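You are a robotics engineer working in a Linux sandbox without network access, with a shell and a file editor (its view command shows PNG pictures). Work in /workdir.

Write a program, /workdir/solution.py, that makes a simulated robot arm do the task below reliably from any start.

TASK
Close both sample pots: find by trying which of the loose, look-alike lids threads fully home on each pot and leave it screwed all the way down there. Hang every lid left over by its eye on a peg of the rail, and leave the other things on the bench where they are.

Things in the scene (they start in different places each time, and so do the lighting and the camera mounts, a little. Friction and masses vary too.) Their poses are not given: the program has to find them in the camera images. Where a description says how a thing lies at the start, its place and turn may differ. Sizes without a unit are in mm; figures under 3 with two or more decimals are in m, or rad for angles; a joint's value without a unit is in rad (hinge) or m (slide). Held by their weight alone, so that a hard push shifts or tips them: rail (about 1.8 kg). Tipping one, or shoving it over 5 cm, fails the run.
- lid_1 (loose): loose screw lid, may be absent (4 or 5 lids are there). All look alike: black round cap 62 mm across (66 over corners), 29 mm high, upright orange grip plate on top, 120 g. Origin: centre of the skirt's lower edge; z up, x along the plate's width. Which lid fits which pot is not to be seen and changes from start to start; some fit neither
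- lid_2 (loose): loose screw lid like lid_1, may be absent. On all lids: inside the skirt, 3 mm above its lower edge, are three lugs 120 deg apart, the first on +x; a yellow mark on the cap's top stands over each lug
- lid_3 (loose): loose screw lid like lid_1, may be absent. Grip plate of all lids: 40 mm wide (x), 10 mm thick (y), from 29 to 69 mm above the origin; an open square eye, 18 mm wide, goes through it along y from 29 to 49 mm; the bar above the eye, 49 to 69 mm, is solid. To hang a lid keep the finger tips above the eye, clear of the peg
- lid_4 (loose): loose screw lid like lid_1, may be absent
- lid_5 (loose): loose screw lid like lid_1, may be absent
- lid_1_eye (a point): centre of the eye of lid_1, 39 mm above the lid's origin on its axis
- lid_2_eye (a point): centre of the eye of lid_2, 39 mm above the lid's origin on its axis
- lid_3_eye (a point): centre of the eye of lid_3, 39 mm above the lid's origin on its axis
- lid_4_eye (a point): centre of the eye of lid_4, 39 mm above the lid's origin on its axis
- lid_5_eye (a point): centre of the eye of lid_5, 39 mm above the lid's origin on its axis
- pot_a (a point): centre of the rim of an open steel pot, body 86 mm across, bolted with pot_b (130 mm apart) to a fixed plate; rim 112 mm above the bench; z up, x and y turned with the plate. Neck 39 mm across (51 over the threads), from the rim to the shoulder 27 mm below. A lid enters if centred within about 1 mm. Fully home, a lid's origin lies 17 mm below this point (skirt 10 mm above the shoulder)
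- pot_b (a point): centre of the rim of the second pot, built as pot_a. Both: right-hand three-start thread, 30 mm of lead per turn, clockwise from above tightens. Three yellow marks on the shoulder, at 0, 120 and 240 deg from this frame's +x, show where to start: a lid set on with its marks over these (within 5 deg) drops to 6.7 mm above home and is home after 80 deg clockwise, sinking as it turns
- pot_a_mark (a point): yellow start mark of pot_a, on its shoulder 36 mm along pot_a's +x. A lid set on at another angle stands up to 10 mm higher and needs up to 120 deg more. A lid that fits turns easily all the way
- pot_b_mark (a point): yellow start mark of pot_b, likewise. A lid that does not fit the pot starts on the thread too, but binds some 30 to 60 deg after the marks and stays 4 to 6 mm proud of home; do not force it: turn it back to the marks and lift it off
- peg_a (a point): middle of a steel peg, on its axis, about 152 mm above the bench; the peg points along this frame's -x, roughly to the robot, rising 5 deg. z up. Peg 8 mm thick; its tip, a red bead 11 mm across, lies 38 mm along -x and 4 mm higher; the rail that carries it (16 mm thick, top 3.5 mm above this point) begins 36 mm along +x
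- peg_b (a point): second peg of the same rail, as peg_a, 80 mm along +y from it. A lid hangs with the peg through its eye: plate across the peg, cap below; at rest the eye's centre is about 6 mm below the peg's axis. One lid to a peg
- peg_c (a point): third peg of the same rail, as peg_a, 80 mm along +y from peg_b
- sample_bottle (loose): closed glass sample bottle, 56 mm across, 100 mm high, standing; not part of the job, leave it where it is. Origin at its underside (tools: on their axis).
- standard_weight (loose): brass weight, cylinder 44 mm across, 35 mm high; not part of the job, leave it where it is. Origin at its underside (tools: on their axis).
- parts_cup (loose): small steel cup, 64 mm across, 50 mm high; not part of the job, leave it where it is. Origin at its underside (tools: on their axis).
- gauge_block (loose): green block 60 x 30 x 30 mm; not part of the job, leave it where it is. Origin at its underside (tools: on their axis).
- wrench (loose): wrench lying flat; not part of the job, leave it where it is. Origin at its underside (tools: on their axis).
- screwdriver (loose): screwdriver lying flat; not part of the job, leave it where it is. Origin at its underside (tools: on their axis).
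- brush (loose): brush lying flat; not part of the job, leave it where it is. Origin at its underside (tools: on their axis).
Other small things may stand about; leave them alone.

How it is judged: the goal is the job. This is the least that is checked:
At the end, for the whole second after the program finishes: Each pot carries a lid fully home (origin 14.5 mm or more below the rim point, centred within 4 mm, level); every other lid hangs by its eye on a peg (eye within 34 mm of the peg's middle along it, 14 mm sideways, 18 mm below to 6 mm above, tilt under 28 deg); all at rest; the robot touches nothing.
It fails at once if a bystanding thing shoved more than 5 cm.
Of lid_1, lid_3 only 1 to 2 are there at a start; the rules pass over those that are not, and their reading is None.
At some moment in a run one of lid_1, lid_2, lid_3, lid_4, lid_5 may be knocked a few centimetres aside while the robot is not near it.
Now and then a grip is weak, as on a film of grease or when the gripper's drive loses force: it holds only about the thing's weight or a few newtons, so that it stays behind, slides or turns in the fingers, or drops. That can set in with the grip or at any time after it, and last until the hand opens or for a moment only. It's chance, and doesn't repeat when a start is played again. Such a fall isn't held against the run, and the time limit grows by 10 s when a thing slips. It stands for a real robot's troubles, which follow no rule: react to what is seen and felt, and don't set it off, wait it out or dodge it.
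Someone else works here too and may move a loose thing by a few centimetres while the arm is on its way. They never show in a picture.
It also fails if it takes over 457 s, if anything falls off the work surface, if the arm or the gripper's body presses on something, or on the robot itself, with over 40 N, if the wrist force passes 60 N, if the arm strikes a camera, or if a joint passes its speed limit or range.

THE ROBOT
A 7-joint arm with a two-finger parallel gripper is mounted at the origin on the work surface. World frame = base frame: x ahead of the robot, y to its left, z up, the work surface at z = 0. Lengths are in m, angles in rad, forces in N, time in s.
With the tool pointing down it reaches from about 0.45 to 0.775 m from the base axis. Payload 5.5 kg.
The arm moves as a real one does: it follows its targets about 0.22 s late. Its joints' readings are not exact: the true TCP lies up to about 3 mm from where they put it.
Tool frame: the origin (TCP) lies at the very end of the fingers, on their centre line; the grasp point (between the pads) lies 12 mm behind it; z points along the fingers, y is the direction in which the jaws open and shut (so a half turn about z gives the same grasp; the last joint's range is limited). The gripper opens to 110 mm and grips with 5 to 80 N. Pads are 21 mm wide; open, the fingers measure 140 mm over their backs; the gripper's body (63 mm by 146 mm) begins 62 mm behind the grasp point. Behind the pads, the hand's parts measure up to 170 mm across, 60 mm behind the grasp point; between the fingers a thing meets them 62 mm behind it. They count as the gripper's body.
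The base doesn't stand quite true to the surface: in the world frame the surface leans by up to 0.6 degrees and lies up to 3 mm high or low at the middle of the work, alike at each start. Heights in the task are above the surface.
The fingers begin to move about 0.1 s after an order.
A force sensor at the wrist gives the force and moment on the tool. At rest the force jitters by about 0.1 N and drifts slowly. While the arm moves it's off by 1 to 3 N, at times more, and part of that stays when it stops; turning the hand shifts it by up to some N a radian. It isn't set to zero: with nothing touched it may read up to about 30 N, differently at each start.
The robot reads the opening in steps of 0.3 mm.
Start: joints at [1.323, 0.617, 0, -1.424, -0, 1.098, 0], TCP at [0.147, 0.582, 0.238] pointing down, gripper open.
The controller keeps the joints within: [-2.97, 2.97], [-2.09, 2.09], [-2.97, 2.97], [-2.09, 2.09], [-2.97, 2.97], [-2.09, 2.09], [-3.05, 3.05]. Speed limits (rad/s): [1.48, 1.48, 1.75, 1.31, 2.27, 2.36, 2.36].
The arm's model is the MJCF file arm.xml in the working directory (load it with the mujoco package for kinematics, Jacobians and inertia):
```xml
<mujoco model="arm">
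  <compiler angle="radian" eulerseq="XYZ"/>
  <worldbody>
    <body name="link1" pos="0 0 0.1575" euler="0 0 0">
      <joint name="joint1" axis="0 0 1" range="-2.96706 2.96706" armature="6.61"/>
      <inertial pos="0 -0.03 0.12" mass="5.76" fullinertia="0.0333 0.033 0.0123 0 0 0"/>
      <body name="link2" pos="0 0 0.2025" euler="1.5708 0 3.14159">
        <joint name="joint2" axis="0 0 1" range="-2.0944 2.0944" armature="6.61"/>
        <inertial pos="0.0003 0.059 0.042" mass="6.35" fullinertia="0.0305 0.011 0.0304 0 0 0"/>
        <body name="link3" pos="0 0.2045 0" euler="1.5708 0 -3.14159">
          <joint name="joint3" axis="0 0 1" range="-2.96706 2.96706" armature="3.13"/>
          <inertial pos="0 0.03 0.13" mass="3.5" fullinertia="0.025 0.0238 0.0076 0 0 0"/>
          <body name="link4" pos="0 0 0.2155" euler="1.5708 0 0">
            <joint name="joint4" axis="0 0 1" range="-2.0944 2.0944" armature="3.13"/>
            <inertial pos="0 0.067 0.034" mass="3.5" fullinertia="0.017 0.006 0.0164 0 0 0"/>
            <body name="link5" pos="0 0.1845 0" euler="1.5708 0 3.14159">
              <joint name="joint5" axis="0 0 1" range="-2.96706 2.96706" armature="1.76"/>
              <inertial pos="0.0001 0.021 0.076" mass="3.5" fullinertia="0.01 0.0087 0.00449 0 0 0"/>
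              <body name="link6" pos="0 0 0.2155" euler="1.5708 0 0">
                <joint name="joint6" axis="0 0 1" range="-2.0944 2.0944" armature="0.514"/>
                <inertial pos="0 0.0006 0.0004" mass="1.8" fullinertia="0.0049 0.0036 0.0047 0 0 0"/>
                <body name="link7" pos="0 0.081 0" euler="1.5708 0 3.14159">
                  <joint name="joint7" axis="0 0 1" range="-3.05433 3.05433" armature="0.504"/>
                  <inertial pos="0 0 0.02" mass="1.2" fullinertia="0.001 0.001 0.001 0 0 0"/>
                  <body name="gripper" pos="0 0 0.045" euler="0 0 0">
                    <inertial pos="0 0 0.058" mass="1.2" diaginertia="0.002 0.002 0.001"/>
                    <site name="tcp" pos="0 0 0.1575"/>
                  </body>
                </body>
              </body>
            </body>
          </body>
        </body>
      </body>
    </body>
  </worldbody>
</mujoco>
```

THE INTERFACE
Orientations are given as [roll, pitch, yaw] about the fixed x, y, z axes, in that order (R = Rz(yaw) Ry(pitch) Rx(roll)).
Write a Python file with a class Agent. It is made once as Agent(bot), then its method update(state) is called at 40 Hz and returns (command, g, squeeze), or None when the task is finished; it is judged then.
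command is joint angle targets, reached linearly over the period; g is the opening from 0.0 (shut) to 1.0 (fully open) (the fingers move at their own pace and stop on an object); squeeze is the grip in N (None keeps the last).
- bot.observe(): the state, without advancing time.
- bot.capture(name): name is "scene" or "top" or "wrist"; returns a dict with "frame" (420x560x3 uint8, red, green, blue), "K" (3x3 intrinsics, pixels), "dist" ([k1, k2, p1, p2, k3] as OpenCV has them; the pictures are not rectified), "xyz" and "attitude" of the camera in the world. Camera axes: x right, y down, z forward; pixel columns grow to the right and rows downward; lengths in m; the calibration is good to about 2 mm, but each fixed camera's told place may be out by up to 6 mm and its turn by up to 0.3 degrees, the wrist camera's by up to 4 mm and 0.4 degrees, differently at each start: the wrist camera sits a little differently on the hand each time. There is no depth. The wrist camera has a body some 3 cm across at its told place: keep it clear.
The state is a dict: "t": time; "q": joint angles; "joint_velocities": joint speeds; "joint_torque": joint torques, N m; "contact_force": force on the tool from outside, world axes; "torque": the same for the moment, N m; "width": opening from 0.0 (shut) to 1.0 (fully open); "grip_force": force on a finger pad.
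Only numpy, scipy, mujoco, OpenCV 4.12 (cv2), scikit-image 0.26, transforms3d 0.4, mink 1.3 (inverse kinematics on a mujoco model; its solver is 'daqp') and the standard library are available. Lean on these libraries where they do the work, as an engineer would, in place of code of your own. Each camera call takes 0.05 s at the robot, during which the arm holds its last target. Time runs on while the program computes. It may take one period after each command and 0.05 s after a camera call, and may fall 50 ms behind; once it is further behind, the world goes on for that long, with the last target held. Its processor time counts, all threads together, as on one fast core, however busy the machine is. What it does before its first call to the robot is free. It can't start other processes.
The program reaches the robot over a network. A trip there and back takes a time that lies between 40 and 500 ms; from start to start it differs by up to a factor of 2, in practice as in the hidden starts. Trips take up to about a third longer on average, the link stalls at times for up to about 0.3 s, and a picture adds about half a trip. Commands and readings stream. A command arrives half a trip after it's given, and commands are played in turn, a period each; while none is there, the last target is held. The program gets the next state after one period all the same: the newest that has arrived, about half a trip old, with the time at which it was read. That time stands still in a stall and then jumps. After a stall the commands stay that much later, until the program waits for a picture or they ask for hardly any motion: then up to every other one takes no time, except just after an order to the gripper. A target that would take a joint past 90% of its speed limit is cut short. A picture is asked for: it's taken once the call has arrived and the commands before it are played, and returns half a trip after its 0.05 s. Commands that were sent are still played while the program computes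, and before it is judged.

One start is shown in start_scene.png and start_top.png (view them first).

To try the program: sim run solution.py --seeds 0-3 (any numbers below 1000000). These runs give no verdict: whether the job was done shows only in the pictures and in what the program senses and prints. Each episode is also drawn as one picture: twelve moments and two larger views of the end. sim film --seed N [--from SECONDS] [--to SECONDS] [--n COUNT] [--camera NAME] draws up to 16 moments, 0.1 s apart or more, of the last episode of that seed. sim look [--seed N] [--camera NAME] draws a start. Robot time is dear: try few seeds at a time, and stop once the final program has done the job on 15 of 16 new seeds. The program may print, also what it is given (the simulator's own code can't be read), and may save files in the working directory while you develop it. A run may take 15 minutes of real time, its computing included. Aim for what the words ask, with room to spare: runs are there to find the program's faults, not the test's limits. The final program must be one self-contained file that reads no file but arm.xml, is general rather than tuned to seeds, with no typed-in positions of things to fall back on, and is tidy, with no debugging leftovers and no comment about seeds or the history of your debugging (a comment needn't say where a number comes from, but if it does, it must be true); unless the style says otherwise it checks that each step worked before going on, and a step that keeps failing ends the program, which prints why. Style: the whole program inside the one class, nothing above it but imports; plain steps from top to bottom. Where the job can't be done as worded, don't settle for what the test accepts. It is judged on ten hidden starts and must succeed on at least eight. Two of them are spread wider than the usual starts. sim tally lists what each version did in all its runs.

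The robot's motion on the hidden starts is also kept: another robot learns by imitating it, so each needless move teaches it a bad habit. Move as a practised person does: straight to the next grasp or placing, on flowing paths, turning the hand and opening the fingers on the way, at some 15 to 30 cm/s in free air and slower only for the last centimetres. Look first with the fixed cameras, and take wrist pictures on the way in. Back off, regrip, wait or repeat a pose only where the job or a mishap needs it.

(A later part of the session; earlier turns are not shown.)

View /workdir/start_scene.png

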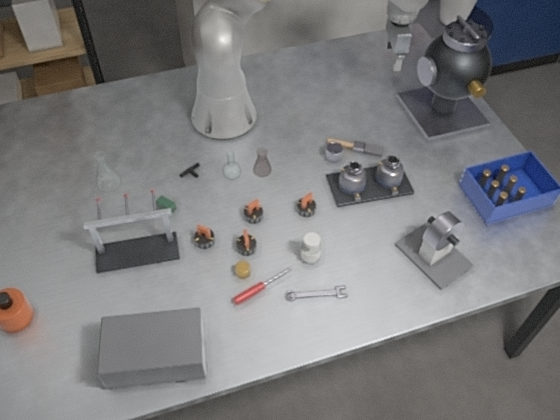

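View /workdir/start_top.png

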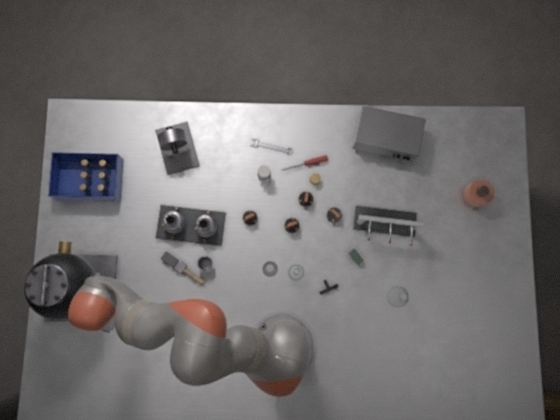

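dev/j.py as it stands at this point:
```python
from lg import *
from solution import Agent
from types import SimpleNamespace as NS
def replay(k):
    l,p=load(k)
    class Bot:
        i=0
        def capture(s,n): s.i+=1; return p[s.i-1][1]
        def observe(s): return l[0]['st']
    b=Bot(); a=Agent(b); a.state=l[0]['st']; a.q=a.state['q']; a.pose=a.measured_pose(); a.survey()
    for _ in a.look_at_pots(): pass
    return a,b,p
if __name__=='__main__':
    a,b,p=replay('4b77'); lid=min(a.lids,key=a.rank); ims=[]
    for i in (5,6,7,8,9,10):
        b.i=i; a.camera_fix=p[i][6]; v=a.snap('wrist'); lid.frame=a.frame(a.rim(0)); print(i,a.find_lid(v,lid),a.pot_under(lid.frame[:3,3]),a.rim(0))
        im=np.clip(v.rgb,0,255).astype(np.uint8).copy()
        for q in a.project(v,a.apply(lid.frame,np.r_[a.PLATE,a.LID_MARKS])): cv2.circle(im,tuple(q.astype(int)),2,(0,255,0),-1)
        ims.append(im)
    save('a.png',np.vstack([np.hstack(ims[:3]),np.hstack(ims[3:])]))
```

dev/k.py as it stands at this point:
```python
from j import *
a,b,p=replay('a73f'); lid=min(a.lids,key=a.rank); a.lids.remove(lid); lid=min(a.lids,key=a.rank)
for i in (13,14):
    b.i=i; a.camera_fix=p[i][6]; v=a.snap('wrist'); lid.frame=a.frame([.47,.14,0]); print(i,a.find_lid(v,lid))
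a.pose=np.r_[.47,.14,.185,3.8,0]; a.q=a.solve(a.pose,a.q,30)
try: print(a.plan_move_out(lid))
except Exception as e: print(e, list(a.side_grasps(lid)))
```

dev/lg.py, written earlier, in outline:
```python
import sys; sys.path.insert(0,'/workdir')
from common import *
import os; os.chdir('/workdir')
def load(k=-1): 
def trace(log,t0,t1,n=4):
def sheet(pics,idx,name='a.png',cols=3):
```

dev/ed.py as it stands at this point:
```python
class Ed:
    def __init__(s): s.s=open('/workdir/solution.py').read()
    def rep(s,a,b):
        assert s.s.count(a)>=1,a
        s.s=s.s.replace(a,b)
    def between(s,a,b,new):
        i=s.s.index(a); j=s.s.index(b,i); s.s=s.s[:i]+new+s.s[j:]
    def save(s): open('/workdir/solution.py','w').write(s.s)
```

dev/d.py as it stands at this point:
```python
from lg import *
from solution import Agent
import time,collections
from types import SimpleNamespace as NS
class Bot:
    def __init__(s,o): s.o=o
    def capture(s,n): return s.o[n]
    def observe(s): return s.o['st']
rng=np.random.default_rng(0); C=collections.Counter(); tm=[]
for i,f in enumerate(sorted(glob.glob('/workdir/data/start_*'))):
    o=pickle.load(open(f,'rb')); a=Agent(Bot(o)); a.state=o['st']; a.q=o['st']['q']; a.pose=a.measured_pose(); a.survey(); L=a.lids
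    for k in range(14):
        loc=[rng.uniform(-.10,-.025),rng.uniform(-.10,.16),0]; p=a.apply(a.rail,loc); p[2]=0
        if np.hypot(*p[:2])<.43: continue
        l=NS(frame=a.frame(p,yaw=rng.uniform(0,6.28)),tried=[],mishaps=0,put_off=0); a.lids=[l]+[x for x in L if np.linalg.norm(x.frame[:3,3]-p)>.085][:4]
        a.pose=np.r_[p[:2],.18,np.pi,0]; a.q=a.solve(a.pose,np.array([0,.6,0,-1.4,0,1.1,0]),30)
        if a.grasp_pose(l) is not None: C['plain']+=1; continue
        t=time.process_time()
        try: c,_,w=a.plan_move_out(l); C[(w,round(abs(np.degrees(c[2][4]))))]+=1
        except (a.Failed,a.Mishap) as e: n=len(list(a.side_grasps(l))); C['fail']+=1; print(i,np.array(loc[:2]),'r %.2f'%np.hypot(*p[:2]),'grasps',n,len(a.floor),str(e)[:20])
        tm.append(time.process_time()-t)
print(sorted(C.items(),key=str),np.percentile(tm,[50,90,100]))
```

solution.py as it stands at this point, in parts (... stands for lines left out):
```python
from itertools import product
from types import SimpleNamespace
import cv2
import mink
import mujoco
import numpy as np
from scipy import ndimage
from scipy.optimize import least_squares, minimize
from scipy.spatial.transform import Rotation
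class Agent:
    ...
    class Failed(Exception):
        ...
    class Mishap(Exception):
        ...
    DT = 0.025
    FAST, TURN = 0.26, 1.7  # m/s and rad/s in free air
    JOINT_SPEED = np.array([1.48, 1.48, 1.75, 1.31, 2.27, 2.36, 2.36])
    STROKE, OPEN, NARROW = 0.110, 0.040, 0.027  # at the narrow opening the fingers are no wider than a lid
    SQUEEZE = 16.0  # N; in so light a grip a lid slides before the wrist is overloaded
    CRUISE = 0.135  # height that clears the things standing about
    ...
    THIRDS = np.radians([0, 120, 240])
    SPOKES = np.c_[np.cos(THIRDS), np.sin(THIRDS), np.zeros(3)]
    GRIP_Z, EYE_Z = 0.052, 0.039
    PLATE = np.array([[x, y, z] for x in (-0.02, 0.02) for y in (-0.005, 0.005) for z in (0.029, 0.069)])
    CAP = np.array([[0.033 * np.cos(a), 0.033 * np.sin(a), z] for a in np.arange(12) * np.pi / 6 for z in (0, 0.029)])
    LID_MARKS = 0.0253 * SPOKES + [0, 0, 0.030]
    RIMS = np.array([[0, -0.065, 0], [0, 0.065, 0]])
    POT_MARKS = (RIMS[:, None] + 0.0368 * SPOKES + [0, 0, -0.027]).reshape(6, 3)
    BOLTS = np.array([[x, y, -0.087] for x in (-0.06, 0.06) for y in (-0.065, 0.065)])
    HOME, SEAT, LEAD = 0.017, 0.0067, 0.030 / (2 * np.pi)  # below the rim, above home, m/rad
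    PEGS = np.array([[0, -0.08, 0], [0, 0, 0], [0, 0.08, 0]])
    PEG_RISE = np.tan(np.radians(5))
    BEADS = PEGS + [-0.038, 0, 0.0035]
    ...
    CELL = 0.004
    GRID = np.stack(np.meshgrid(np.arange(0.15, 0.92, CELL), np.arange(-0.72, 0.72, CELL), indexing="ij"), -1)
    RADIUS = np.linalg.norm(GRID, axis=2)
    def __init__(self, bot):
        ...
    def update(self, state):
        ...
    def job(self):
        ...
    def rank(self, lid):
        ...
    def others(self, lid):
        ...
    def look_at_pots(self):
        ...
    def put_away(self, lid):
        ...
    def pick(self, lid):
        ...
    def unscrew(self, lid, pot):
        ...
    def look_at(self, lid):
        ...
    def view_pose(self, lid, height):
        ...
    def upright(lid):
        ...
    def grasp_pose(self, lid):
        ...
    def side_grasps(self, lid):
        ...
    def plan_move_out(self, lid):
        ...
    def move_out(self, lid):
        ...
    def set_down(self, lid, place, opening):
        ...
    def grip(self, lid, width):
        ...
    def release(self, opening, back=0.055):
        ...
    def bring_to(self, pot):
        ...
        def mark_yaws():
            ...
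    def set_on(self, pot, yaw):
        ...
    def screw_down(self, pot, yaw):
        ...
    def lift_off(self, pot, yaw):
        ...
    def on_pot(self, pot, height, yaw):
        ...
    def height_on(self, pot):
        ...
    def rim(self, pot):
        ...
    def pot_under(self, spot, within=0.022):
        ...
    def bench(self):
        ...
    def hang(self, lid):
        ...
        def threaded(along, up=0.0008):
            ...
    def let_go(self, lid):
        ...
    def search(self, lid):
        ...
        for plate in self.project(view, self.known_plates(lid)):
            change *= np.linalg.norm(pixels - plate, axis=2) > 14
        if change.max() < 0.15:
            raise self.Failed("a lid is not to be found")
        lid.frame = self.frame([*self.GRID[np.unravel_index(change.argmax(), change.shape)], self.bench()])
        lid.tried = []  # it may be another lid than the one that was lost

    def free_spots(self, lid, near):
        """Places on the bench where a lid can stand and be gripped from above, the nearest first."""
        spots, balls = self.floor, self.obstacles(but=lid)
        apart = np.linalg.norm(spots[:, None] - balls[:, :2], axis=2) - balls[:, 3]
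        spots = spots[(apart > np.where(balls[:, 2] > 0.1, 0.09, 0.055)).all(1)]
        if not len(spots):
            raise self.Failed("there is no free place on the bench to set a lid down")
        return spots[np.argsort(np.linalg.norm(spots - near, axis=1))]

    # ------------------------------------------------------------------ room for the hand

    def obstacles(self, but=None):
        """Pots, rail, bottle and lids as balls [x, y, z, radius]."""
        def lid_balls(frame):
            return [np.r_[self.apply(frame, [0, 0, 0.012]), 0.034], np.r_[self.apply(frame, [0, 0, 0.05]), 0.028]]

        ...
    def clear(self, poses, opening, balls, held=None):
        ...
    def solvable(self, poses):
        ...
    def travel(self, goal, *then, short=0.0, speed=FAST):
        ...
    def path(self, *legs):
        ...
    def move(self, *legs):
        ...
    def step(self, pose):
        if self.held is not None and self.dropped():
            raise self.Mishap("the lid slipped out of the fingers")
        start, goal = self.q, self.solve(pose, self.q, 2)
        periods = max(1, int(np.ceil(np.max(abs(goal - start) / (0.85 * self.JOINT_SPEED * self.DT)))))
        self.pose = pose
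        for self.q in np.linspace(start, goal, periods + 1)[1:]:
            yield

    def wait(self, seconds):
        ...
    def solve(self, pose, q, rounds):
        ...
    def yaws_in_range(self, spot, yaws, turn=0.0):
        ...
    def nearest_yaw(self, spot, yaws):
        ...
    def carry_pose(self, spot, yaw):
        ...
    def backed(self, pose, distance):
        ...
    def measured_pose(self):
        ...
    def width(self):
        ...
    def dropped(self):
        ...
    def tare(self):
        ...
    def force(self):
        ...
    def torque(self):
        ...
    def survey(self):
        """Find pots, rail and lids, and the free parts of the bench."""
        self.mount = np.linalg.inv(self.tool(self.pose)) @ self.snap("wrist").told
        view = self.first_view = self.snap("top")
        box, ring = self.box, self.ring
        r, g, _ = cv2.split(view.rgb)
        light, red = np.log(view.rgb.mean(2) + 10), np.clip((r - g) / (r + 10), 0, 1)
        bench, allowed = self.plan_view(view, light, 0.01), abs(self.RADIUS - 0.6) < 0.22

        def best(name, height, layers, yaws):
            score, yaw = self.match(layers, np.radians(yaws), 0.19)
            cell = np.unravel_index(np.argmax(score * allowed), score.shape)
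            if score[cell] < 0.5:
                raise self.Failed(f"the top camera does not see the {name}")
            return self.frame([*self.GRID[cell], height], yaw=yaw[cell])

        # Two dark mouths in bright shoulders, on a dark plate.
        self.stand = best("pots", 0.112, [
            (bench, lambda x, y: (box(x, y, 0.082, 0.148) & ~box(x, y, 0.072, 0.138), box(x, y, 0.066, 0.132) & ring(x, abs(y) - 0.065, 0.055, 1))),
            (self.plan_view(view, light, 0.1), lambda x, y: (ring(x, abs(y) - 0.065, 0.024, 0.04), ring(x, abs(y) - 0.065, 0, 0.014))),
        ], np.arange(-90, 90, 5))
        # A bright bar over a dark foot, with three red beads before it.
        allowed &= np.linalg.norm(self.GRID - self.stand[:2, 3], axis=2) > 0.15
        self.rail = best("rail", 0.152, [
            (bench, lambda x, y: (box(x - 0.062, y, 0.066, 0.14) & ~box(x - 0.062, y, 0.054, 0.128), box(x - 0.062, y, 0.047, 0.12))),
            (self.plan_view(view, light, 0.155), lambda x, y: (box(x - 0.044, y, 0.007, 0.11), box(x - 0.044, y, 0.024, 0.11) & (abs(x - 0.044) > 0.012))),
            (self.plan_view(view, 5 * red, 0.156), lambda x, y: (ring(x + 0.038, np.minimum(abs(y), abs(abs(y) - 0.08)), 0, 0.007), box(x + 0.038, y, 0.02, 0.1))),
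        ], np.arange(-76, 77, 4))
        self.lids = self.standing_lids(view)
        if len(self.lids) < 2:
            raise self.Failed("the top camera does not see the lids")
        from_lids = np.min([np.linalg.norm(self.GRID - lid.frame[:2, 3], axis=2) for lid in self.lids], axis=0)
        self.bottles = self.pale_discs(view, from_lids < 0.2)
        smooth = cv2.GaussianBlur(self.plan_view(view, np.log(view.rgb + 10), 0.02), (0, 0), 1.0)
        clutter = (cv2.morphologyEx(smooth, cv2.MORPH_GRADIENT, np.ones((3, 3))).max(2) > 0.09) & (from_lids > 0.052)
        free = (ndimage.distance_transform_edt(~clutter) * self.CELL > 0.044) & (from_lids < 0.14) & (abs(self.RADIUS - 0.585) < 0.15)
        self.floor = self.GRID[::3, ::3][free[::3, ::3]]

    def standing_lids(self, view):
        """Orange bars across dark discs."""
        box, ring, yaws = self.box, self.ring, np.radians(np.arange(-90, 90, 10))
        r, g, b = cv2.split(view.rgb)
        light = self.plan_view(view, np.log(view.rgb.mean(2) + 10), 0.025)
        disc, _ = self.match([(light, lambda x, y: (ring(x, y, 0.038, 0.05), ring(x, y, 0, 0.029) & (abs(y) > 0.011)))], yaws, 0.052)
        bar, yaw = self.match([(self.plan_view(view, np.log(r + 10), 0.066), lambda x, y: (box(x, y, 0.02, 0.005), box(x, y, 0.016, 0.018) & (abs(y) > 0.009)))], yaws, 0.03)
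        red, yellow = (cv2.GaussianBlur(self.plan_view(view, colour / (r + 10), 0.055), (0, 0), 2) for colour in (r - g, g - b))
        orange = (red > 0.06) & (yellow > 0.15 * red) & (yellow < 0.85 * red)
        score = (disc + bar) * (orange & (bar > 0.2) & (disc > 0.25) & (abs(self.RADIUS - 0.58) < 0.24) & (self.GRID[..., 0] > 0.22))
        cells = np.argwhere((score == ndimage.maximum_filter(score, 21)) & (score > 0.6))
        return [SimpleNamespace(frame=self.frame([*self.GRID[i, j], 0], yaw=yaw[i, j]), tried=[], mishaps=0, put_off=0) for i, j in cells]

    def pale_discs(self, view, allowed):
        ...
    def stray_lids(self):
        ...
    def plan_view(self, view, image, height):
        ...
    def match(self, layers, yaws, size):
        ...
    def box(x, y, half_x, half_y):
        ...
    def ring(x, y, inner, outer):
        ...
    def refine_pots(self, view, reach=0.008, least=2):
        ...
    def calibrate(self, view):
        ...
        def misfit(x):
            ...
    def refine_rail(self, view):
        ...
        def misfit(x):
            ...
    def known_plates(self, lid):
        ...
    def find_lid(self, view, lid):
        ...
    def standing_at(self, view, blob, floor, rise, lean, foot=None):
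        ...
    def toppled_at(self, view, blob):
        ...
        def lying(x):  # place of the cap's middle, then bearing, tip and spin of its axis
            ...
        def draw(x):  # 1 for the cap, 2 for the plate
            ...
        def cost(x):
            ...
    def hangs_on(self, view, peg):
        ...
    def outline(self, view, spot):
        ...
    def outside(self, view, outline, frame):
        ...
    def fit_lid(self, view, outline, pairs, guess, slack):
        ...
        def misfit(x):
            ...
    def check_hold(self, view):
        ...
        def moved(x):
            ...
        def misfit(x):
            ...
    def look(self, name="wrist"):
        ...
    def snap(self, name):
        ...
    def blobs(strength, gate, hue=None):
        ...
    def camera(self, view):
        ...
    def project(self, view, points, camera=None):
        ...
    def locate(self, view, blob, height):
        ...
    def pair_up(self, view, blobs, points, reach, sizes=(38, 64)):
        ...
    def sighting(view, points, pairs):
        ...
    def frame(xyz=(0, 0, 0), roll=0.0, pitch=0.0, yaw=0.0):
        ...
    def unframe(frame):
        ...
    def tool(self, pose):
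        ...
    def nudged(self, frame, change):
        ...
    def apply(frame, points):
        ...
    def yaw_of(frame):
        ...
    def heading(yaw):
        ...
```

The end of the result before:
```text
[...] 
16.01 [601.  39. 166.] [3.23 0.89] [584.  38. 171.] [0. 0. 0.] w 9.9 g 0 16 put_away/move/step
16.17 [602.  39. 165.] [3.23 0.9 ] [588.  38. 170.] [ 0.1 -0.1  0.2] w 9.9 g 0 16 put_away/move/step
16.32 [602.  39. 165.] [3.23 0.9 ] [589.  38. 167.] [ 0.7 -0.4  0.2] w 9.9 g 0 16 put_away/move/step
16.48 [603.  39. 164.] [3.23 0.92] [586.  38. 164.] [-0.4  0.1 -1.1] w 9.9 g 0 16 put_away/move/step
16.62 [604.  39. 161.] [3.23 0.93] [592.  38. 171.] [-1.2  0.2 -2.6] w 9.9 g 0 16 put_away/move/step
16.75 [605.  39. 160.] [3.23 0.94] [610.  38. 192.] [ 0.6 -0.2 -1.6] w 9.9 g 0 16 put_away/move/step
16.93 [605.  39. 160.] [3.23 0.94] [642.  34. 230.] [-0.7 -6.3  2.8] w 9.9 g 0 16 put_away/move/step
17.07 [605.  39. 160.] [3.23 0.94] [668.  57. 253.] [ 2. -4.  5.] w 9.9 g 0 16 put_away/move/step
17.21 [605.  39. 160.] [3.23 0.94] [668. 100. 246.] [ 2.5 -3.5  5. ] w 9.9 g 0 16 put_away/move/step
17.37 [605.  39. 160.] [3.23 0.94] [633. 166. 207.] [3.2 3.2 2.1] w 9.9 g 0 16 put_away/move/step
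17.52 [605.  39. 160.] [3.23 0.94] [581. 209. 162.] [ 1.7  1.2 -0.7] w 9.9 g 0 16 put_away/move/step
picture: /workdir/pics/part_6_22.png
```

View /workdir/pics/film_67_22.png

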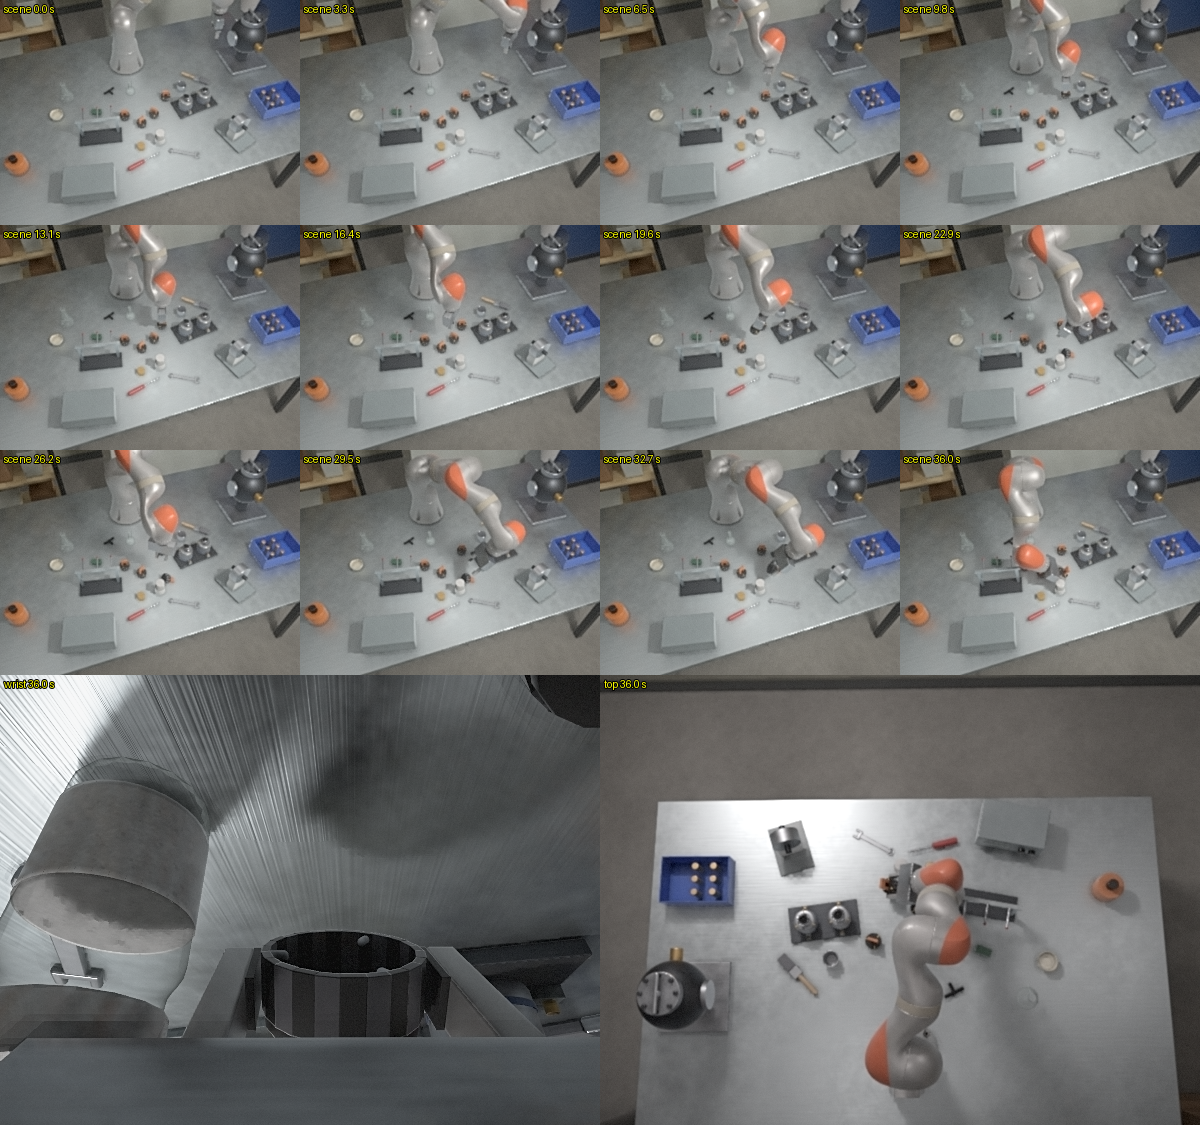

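```bash
cd /workdir/dev && cat > k.py <<'E'
from j import *
for k in ('d796',):
    a,b,p=replay(k); print(a.bottles)
    v=a.first_view; im=a.plan_view(v,v.rgb,0.1); save('a.png',cv2.resize(np.clip(im*150/np.median(im),0,255).astype(np.uint8)[30:190,60:310],None,fx=4,fy=4))
E
python k.py
```

View /workdir/pics/a.png

```text
pots 4 [501.7 310.7 109.4  -0.3  -0.8 136.1   0.    0.2  -0.8  -0.9  -0.   -0. ] 0.27
[]
```

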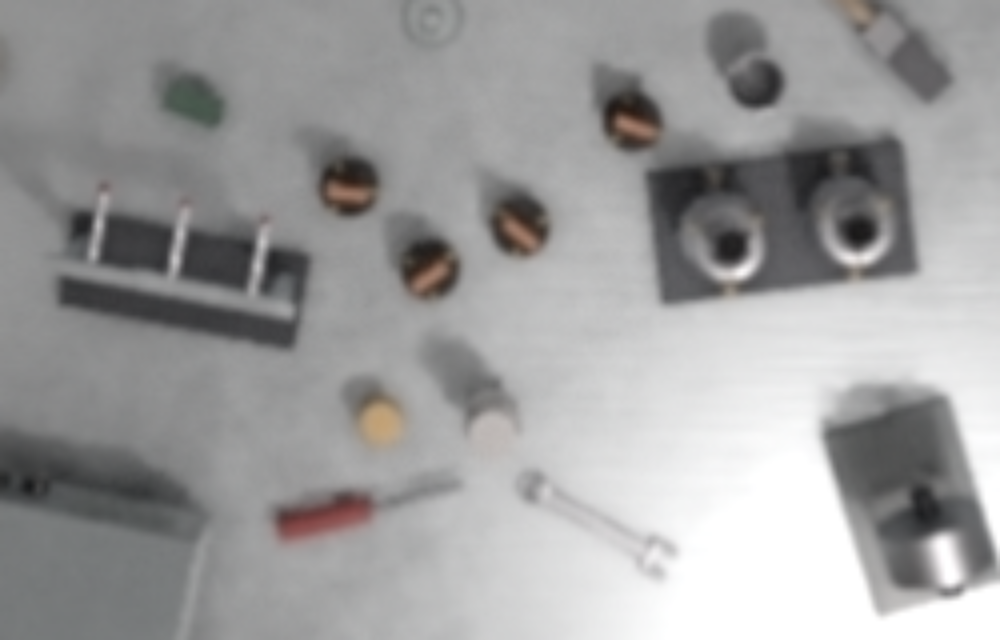

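```bash
cd /workdir && sim film --seed 6 --from 54.8 --to 56.3 --n 12 --camera top; cd dev; python -c "
from lg import *
l,p=load('7c9c'); print([(i,round(x[4],1),x[3][-10:]) for i,x in enumerate(p)])"
```

View /workdir/pics/film_51_6.png

```text
picture: /workdir/pics/part_7_6.png
[(0, 0.3, 'job/survey'), (1, 0.7, 'job/survey'), (2, 4.4, 'ok_at_pots'), (3, 6.2, 'ck/look_at'), (4, 10.4, 'y/bring_to'), (5, 22.1, 'ck/look_at'), (6, 30.2, 'ck/look_at'), (7, 34.4, 'y/bring_to'), (8, 46.2, '_away/hang'), (9, 50.2, '_away/hang'), (10, 51.8, 'ck/look_at'), (11, 56.4, 'y/bring_to'), (12, 67.5, '_away/hang'), (13, 71.5, '_away/hang'), (14, 73.5, 'ck/look_at'), (15, 78.5, 'y/bring_to'), (16, 88.5, 'stray_lids')]
```

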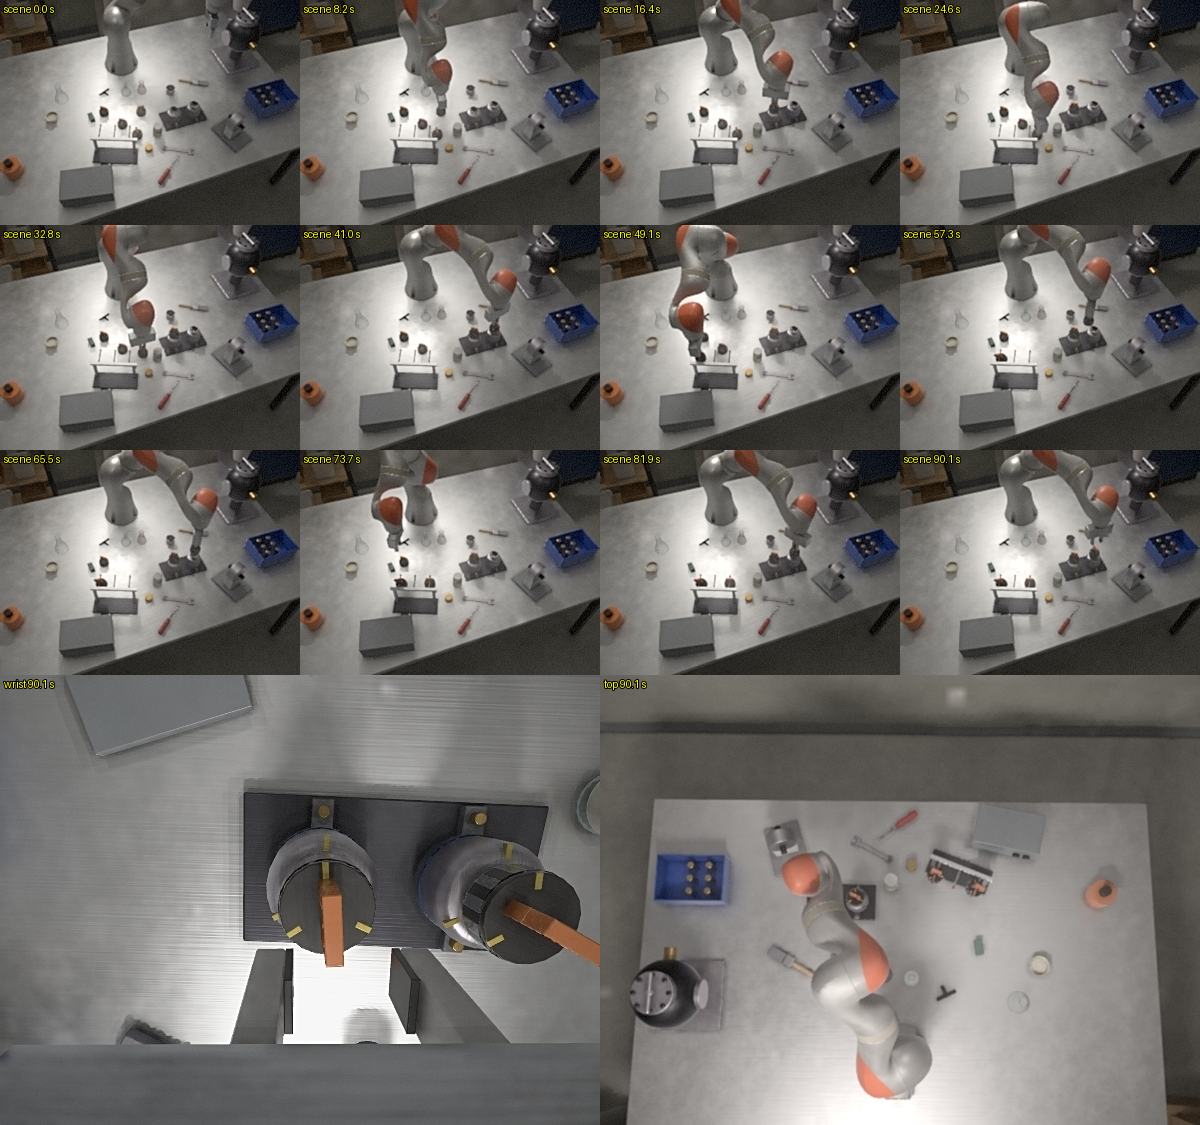

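```bash
cd /workdir/dev && cat > e11.py <<'E'
from ed import Ed
import re
e=Ed()
e.between("        free = (ndimage.distance_transform_edt","    def standing_lids","""        room = ndimage.distance_transform_edt(~clutter) * self.CELL
        free = (room > 0.044) & (from_lids < 0.14) & (abs(self.RADIUS - 0.585) < 0.15)
        self.floor, self.room = self.GRID[::3, ::3][free[::3, ::3]], room[::3, ::3][free[::3, ::3]]

""")
e.between("    def free_spots(self","    # ------------------------------------------------------------------ room",'''    def free_spots(self, lid, near):
        """Places on the bench where a lid can stand and be gripped from above, near and roomy ones first."""
        balls = self.obstacles(but=lid)
        apart = np.linalg.norm(self.floor[:, None] - balls[:, :2], axis=2) - balls[:, 3]
        free = (apart > np.where(balls[:, 2] > 0.1, 0.09, 0.055)).all(1)
        if not free.any():
            raise self.Failed("there is no free place on the bench to set a lid down")
        cost = np.linalg.norm(self.floor - near, axis=1) - 2 * np.minimum(self.room, 0.08)
        return self.floor[free][np.argsort(cost[free])]

''')
e.rep("""        start, goal = self.q, self.solve(pose, self.q, 2)
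""","""        start, goal = self.q, self.solve(pose, self.q, 2)
        if abs(goal - start).max() > 0.25:
            raise self.Failed("the arm can't reach where it has to go")
""")
e.save()
open('dbg_solution.py','w').write(e.s)
e.s=re.sub(r" *print\('[^\n]*\n","",e.s)
e.s=re.sub(r" *self\.dbg = [^\n]*\n","",e.s)
e.save()
E
python e11.py; python d.py | tail -1; cd ..; grep -n "print" solution.py; awk 'length>125{print FILENAME":"NR": "length}' solution.py | wc -l; sed -n 1,330p solution.py
```

```text
[('fail', 31), ('plain', 46), ((0.01, 10), 26), ((0.01, 20), 22), ((0.01, 30), 19), ((0.01, 40), 21), ((0.01, 50), 5), ((0.04, 0), 19), ((0.04, 10), 22), ((0.04, 20), 31), ((0.04, 30), 19), ((0.04, 40), 22), ((0.04, 50), 9), ((0.064, 0), 1), ((0.064, 14), 11), ((0.064, 21), 11), ((0.064, 28), 11), ((0.064, 35), 7), ((0.064, 7), 1)] [0.0306 0.182  4.4956]
76:            print("Stopped:", why)
94:                print(f"{self.state['t']:.0f} s: {what}")
101:        print("Done: both pots are closed and the other lids hang on the rail.")
41
from itertools import product
from types import SimpleNamespace

import cv2
import mink
import mujoco
import numpy as np
from scipy import ndimage
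from scipy.optimize import least_squares, minimize
from scipy.spatial.transform import Rotation


class Agent:
    """Closes two pots with the lids that fit them and hangs the other lids on the rail.

    The steps are generators that yield once a control period. A "frame" is a 4x4 transform. A hand
    "pose" is [x, y, z, yaw, tilt]: fingers down, turned by yaw, leaning by tilt about the jaw axis.
    """

    class Failed(Exception):
        """The job can't go on."""

    class Mishap(Exception):
        """A step went wrong; the lid has to be found and picked up afresh."""

    # Arm and hand.
    DT = 0.025
    FAST, TURN = 0.26, 1.7  # m/s and rad/s in free air
    JOINT_SPEED = np.array([1.48, 1.48, 1.75, 1.31, 2.27, 2.36, 2.36])
    STROKE, OPEN, NARROW = 0.110, 0.040, 0.027  # at the narrow opening the fingers are no wider than a lid
    SQUEEZE = 16.0  # N; in so light a grip a lid slides before the wrist is overloaded
    CRUISE = 0.135  # height that clears the things standing about

    # Lid, pots and rail, each in its own frame.
    THIRDS = np.radians([0, 120, 240])
    SPOKES = np.c_[np.cos(THIRDS), np.sin(THIRDS), np.zeros(3)]
    GRIP_Z, EYE_Z = 0.052, 0.039
    PLATE = np.array([[x, y, z] for x in (-0.02, 0.02) for y in (-0.005, 0.005) for z in (0.029, 0.069)])
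    CAP = np.array([[0.033 * np.cos(a), 0.033 * np.sin(a), z] for a in np.arange(12) * np.pi / 6 for z in (0, 0.029)])
    LID_MARKS = 0.0253 * SPOKES + [0, 0, 0.030]
    RIMS = np.array([[0, -0.065, 0], [0, 0.065, 0]])
    POT_MARKS = (RIMS[:, None] + 0.0368 * SPOKES + [0, 0, -0.027]).reshape(6, 3)
    BOLTS = np.array([[x, y, -0.087] for x in (-0.06, 0.06) for y in (-0.065, 0.065)])
    HOME, SEAT, LEAD = 0.017, 0.0067, 0.030 / (2 * np.pi)  # below the rim, above home, m/rad
    PEGS = np.array([[0, -0.08, 0], [0, 0, 0], [0, 0.08, 0]])
    PEG_RISE = np.tan(np.radians(5))
    BEADS = PEGS + [-0.038, 0, 0.0035]

    # Plan view of the bench that the top camera's picture is laid on.
    CELL = 0.004
    GRID = np.stack(np.meshgrid(np.arange(0.15, 0.92, CELL), np.arange(-0.72, 0.72, CELL), indexing="ij"), -1)
    RADIUS = np.linalg.norm(GRID, axis=2)

    def __init__(self, bot):
        self.bot = bot
        model = mujoco.MjModel.from_xml_path("arm.xml")
        self.arm = mink.Configuration(model)
        self.reach = mink.FrameTask("tcp", "site", position_cost=1.0, orientation_cost=0.3)
        self.elbow_up = mink.PostureTask(model, cost=[0, 0, 0.02, 0, 0, 0, 0])
        self.elbow_up.set_target(np.zeros(7))
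        self.limits = [mink.ConfigurationLimit(model, min_distance_from_limits=0.005)]
        self.opening = self.STROKE
        self.held, self.held_width = None, 0.0  # frame of the lid in the hand, and its width in the jaws
        self.camera_fix = np.eye(4)  # true place of the wrist camera, seen from its told place
        self.mark_views, self.bead_views, self.gripped_bars = [], [], []
        self.open_pots, self.free_pegs = [0, 1], [0, 1, 2]
        self.steps = self.job()

    def update(self, state):
        self.state = state
        try:
            next(self.steps)
        except StopIteration:
            return None
        except self.Failed as why:
            print("Stopped:", why)
            return None
        return self.q, self.opening / self.STROKE, self.SQUEEZE

    # ------------------------------------------------------------------ the job

    def job(self):
        self.q = self.state["q"].copy()
        self.pose = self.start = self.measured_pose()
        self.survey()
        yield from self.look_at_pots()
        while self.lids:
            lid = min(self.lids, key=self.rank)
            try:
                yield from self.pick(lid)
                yield from self.put_away(lid)
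                self.lids = self.others(lid) or self.stray_lids()
            except self.Mishap as what:
                print(f"{self.state['t']:.0f} s: {what}")
                lid.mishaps += 1
                if lid.mishaps > 6:
                    raise self.Failed(f"one lid keeps going wrong: {what}")
                yield from self.let_go(lid)
        if self.open_pots:
            raise self.Failed("no lid was found that fits the open pot")
        print("Done: both pots are closed and the other lids hang on the rail.")

    def rank(self, lid):
        """First a lid left on a pot or already begun, then one that hung lids would shut in, then the nearest to the pots."""
        spot = lid.frame[:3, 3]
        x, y, _ = self.apply(np.linalg.inv(self.rail), spot)
        under_pegs = abs(x) < 0.11 and abs(y) < 0.10
        return self.pot_under(spot) is None, lid.put_off, -lid.mishaps, not under_pegs, np.linalg.norm(spot - self.stand[:3, 3])

    def others(self, lid):
        return [other for other in self.lids if other is not lid]

    def look_at_pots(self):
        """On the way to the first lid, see which way round the pots' marks lie."""
        yaw = self.nearest_yaw(self.stand[:3, 3], [self.yaw_of(self.stand) + np.radians(170)])
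        self.opening = self.OPEN
        rough = self.stand
        for back, height in ((0.045, 0.2), (0.015, 0.23), (0.07, 0.23)):  # further views only if the first will not do
            yield from self.move((np.r_[rough[:2, 3] + back * self.heading(yaw), height, yaw, 0], self.FAST))
            view = yield from self.look()
            self.stand = max([rough, rough @ self.frame(yaw=np.pi)],
                             key=lambda stand: len(self.pair_up(view, view.marks, self.apply(stand, self.POT_MARKS), 0.035)))
            if self.refine_pots(view, 0.035, least=3):
                break
        else:
            raise self.Failed("the marks on the pots are not to be seen")
        # The top camera is out by about the same everywhere.
        error = rough[:3, 3] - self.stand[:3, 3]
        for frame in [self.rail] + [lid.frame for lid in self.lids]:
            frame[:3, 3] -= error
        self.floor -= error[:2]
        self.bottles -= error[:2]

    def put_away(self, lid):
        """Try the lid on each open pot, the nearer first; hang it up if it fits none."""
        untried = [pot for pot in self.open_pots if pot not in lid.tried]
        for pot in sorted(untried, key=lambda pot: np.linalg.norm(self.rim(pot) - self.pose[:3])):
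            yaw = yield from self.bring_to(pot)
            yield from self.set_on(pot, yaw)
            if (yield from self.screw_down(pot, yaw)):
                yield from self.release(self.OPEN)
                self.open_pots.remove(pot)
                return
            lid.tried.append(pot)
            yield from self.lift_off(pot, yaw)
        yield from self.hang(lid)

    # ------------------------------------------------------------------ picking up

    def pick(self, lid):
        for _ in range(4):
            yield from self.look_at(lid)
            grasp = self.grasp_pose(lid)
            if grasp is not None:
                break
            yield from self.move_out(lid)
        else:
            raise self.Mishap("there is no room for the hand at the lid")
        self.opening = self.NARROW if lid.frame[2, 2] > 0.99 else self.OPEN
        yield from self.travel(grasp + [0, 0, 0.075, 0, 0], (grasp + [0, 0, 0.035, 0, 0], 0.15), (grasp, 0.09), speed=0.16)
        yield from self.grip(lid, 0.010)
        # The jaws centre the plate and square it up.
        bar, normal = self.apply(self.held, [0, 0, self.GRIP_Z]) * [1, 0, 1], self.held[:3, 1]
        self.held[:3, :3] = Rotation.align_vectors([0, np.sign(normal[1]), 0], normal)[0].as_matrix() @ self.held[:3, :3]
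        self.held[:3, 3] = bar - self.GRIP_Z * self.held[:3, 2]
        pot = self.pot_under(lid.frame[:3, 3])
        if pot is not None:
            yield from self.unscrew(lid, pot)

    def unscrew(self, lid, pot):
        """Take off a lid that was left on a pot. Its height tells in which third of a turn it stands."""
        third, sunk = self.THIRDS[1], self.rim(pot)[2] - self.HOME + self.SEAT - lid.frame[2, 3]
        turned = (self.yaw_of(self.stand) - self.yaw_of(lid.frame) + 0.15) % third - 0.15
        if sunk > 0.0035 and turned < 0.15:
            turned += third
        height = max(self.SEAT - sunk + turned * self.LEAD, self.SEAT) + 0.0005
        yield from self.move(*[(self.on_pot(pot, height + rise, self.pose[3] + turned), speed)
                               for rise, speed in ((0, 0.006), (0.001, 0.005), (0.038, 0.05))])

    def look_at(self, lid):
        """Come in over the lid and locate it with the wrist camera; if it is not there, look from higher up."""
        self.opening = self.OPEN
        misses = 0
        for _ in range(8):
            spot = lid.frame[:3, 3]
            yield from self.travel(self.view_pose(lid, 0.26 if misses else spot[2] + 0.145))
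            view = yield from self.look()
            self.refine_rail(view)
            if self.find_lid(view, lid):
                if not misses and np.linalg.norm(lid.frame[:3, 3] - spot) < 0.014:
                    return
                misses = 0  # it has moved and may still be sliding: come in over its new place
            else:
                misses += 1
                if misses == 2:
                    yield from self.search(lid)
                if misses == 3:
                    break
        raise self.Failed("a lid is not to be found")

    def view_pose(self, lid, height):
        """Pose over the lid, turned as the grasp will be."""
        spot, grasp = lid.frame[:3, 3], self.grasp_pose(lid)
        if grasp is not None:
            yaw = grasp[3]
        elif np.hypot(*spot[:2]) < 0.43:
            yaw = self.nearest_yaw(spot, np.arctan2(spot[1], spot[0]) + np.array([0.5, -0.5]) * np.pi)
        else:
            yaw = next(self.side_grasps(lid), (self.pose,))[0][3]
        over = spot[:2] + (0.045 if grasp is None else 0.015) * self.heading(yaw)  # further back to see what is in the way
        over *= np.clip(np.hypot(*over), 0.415, 0.77) / np.hypot(*over)
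        return np.r_[over, height, yaw, 0]

    @staticmethod
    def upright(lid):
        return lid.frame[2, 2] > 0.9

    def grasp_pose(self, lid):
        """Pose that takes the plate from straight above, or None if the hand has no room there."""
        centre = self.apply(lid.frame, [0, 0, self.GRIP_Z])
        on_pot = self.pot_under(lid.frame[:3, 3]) is not None
        yaws = self.yaws_in_range(centre, self.yaw_of(lid.frame) + np.array([0, np.pi]), -2.3 if on_pot else 0)
        balls = self.obstacles(but=lid)
        balls = balls[balls[:, 2] > 0.1]  # below this the fingers stay within the lid's outline
        for yaw in yaws if on_pot or self.upright(lid) else []:
            pose = np.r_[centre[:2] + 0.0015 * self.heading(yaw), centre[2], yaw, 0]
            held = np.linalg.inv(self.tool(pose)) @ lid.frame
            if on_pot or self.clear([pose, pose + [0, 0, 0.13, 0, 0]], self.NARROW, balls, held):
                return pose
        return None

    def side_grasps(self, lid):
        """Other grasps (pose, width of the lid there) that the hand has room for, the easiest first."""
        bar, cap, axis = self.apply(lid.frame, [0, 0, 0.06]), self.apply(lid.frame, [0, 0, 0.015]), lid.frame[:3, 2]
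        options = []  # (awkwardness, point between the pads, yaws, tilt in degrees, width)
        if self.upright(lid):
            cap[2] += 0.009
            for tilt in range(-50, 51, 10):
                options.append((abs(tilt), bar, self.yaw_of(lid.frame) + np.array([0, np.pi]), tilt, 0.010))
                options.append((abs(tilt) + 1, bar, self.yaw_of(lid.frame) + np.array([0.5, 1.5]) * np.pi, tilt, 0.040))
            options += [(abs(tilt) + 25, cap, np.arange(16) * np.pi / 8, tilt, 0.064) for tilt in range(-35, 36, 7)]
        else:  # toppled: take it by the cap, leaning in from the side of the plate
            for tilt in (40, 48, 32, 55, 24, 12, 0):
                options.append((len(options), cap, [np.arctan2(axis[1], axis[0])], -tilt, 0.064))
                options.append((len(options), cap, [np.arctan2(-axis[1], -axis[0])], tilt, 0.064))
        balls = self.obstacles(but=lid)
        for _, centre, yaws, tilt, width in sorted(options, key=lambda option: option[0]):
            for yaw in self.yaws_in_range(centre, yaws):
                pose = self.backed(np.r_[centre, yaw, np.radians(tilt)], -0.008)
                if self.clear([pose, pose], width + 0.022, balls):
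                    yield pose, width

    def plan_move_out(self, lid):
        """Poses that bring the hand in to the lid, those that carry it to a free spot, and its width in the jaws."""
        balls, spots = self.obstacles(but=lid), self.free_spots(lid, lid.frame[:2, 3])
        spots = spots[:60:2] if self.upright(lid) else spots[::len(spots) // 20 + 1]
        for grasp, width in self.side_grasps(lid):
            held = np.linalg.inv(self.tool(grasp)) @ lid.frame
            level = grasp[4] + np.arctan2(*(self.frame(yaw=-grasp[3]) @ lid.frame)[[0, 2], 2])
            if self.upright(lid):  # swing in and out low down; let go within this tilt, a lid falls flat
                tilt, turns = np.clip(0, level - 0.45, level + 0.45), [0]
                entries = [np.r_[grasp[:2] - np.sign(grasp[4]) * draw * self.heading(grasp[3]), grasp[2] + 0.045, grasp[3], tilt]
                           for draw in (0.045 * np.tan(abs(grasp[4])), 0.05, 0.09)]
            else:  # stand it up; with no room to lean in, only turn it round for another try
                tilt, turns = (np.clip(0, level - 0.72, level + 0.72), [0, 1, -1, 2, -2]) if grasp[4] else (0, [1.6, -1.6])
                entries = [self.backed(grasp, 0.05) + [0, 0, 0.03, 0, 0]]
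            for entry in entries:
                way_in = [np.r_[entry[:2], self.pose[2], entry[3:]], entry, grasp]
                if not (self.clear(way_in, width + 0.022, balls) and self.clear([grasp, entry], width, balls, held)):
                    continue
                for lift, turn, spot in product([0, 0.085] if self.upright(lid) else [0.085], turns, spots):
                    place = np.r_[0, 0, 0, grasp[3] + turn, tilt]
                    body = self.apply(self.tool(place) @ held, np.r_[self.CAP, self.PLATE])
                    place[:3] = *(spot - body[:, :2].mean(0)), self.bench() + 0.001 - body[:, 2].min()
                    carry = [entry, entry + [0, 0, lift, 0, 0], place + [0, 0, 0.04 + lift, 0, 0], place]
                    if (self.clear([place, self.backed(place, 0.075)], width + 0.022, balls)
                            and self.clear(carry, width, balls, held) and self.solvable(way_in + carry)):
                        return way_in, carry, width
        lid.put_off += 1
        raise self.Mishap("the hand can't get at the lid")

    def move_out(self, lid):
        """Take a lid that can't be gripped from above and stand it on free bench nearby."""
        (high, entry, grasp), (_, *carry, place), width = self.plan_move_out(lid)
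        self.opening = width + 0.022
        yield from self.move((high, 0.2), (entry, 0.16), (grasp, 0.08))
        yield from self.grip(lid, width)
        yield from self.move((entry, 0.1), *[(pose, 0.18) for pose in carry], (place + [0, 0, 0.018, 0, 0], 0.12))
        yield from self.set_down(lid, place, width + 0.022)

    def set_down(self, lid, place, opening):
        """The last centimetres. They begin gently, as shut fingers would land on a lid that has just dropped."""
        yield from self.move((place + [0, 0, 0.011, 0, 0], 0.0055), (place, 0.04))
        yield from self.wait(0.2)
        carried = self.tool(place) @ self.held
        lid.frame = self.frame([*carried[:2, 3], self.bench()], yaw=self.yaw_of(carried))
        yield from self.release(opening, 0.075)

    def grip(self, lid, width):
        yield from self.wait(0.3)
        opening, self.opening = self.opening, 0.0
        for _ in range(60):
            yield
            if self.state["grip_force"] > 0.7 * self.SQUEEZE or self.width() < 0.005:
                break
        if self.width() > width + 0.003:
            yield from self.wait(0.3)
        if not 0.85 * width < self.width() < width + 0.008:
            yield from self.release(opening)
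            raise self.Mishap("the fingers did not close on the lid")
        self.held, self.held_width = np.linalg.inv(self.tool(self.pose)) @ lid.frame, width

    def release(self, opening, back=0.055):
        """Open the fingers and draw the hand back along them."""
        self.opening, self.held = opening, None
        yield from self.wait(0.1)
        yield from self.move((self.backed(self.pose, back), 0.18))

    # ------------------------------------------------------------------ trying a lid on a pot

    def bring_to(self, pot):
        """Carry the lid over the pot, camera ahead, looking at both on the way. Returns the yaw at the marks."""
        def mark_yaws():
            return self.yaw_of(self.stand) + self.THIRDS - self.yaw_of(self.tool(np.zeros(5)) @ self.held)

        back = (self.pose[:3] - self.rim(pot))[:2]
        yaws = self.yaws_in_range(self.rim(pot), mark_yaws(), 2.3)
        yaw = max(yaws, key=lambda yaw: self.heading(yaw) @ back - 0.005 * abs(yaw - self.pose[3]))
        yield from self.travel(self.on_pot(pot, 0.045, yaw), short=min(0.09, 0.7 * np.linalg.norm(back)))
        view = yield from self.look()
```

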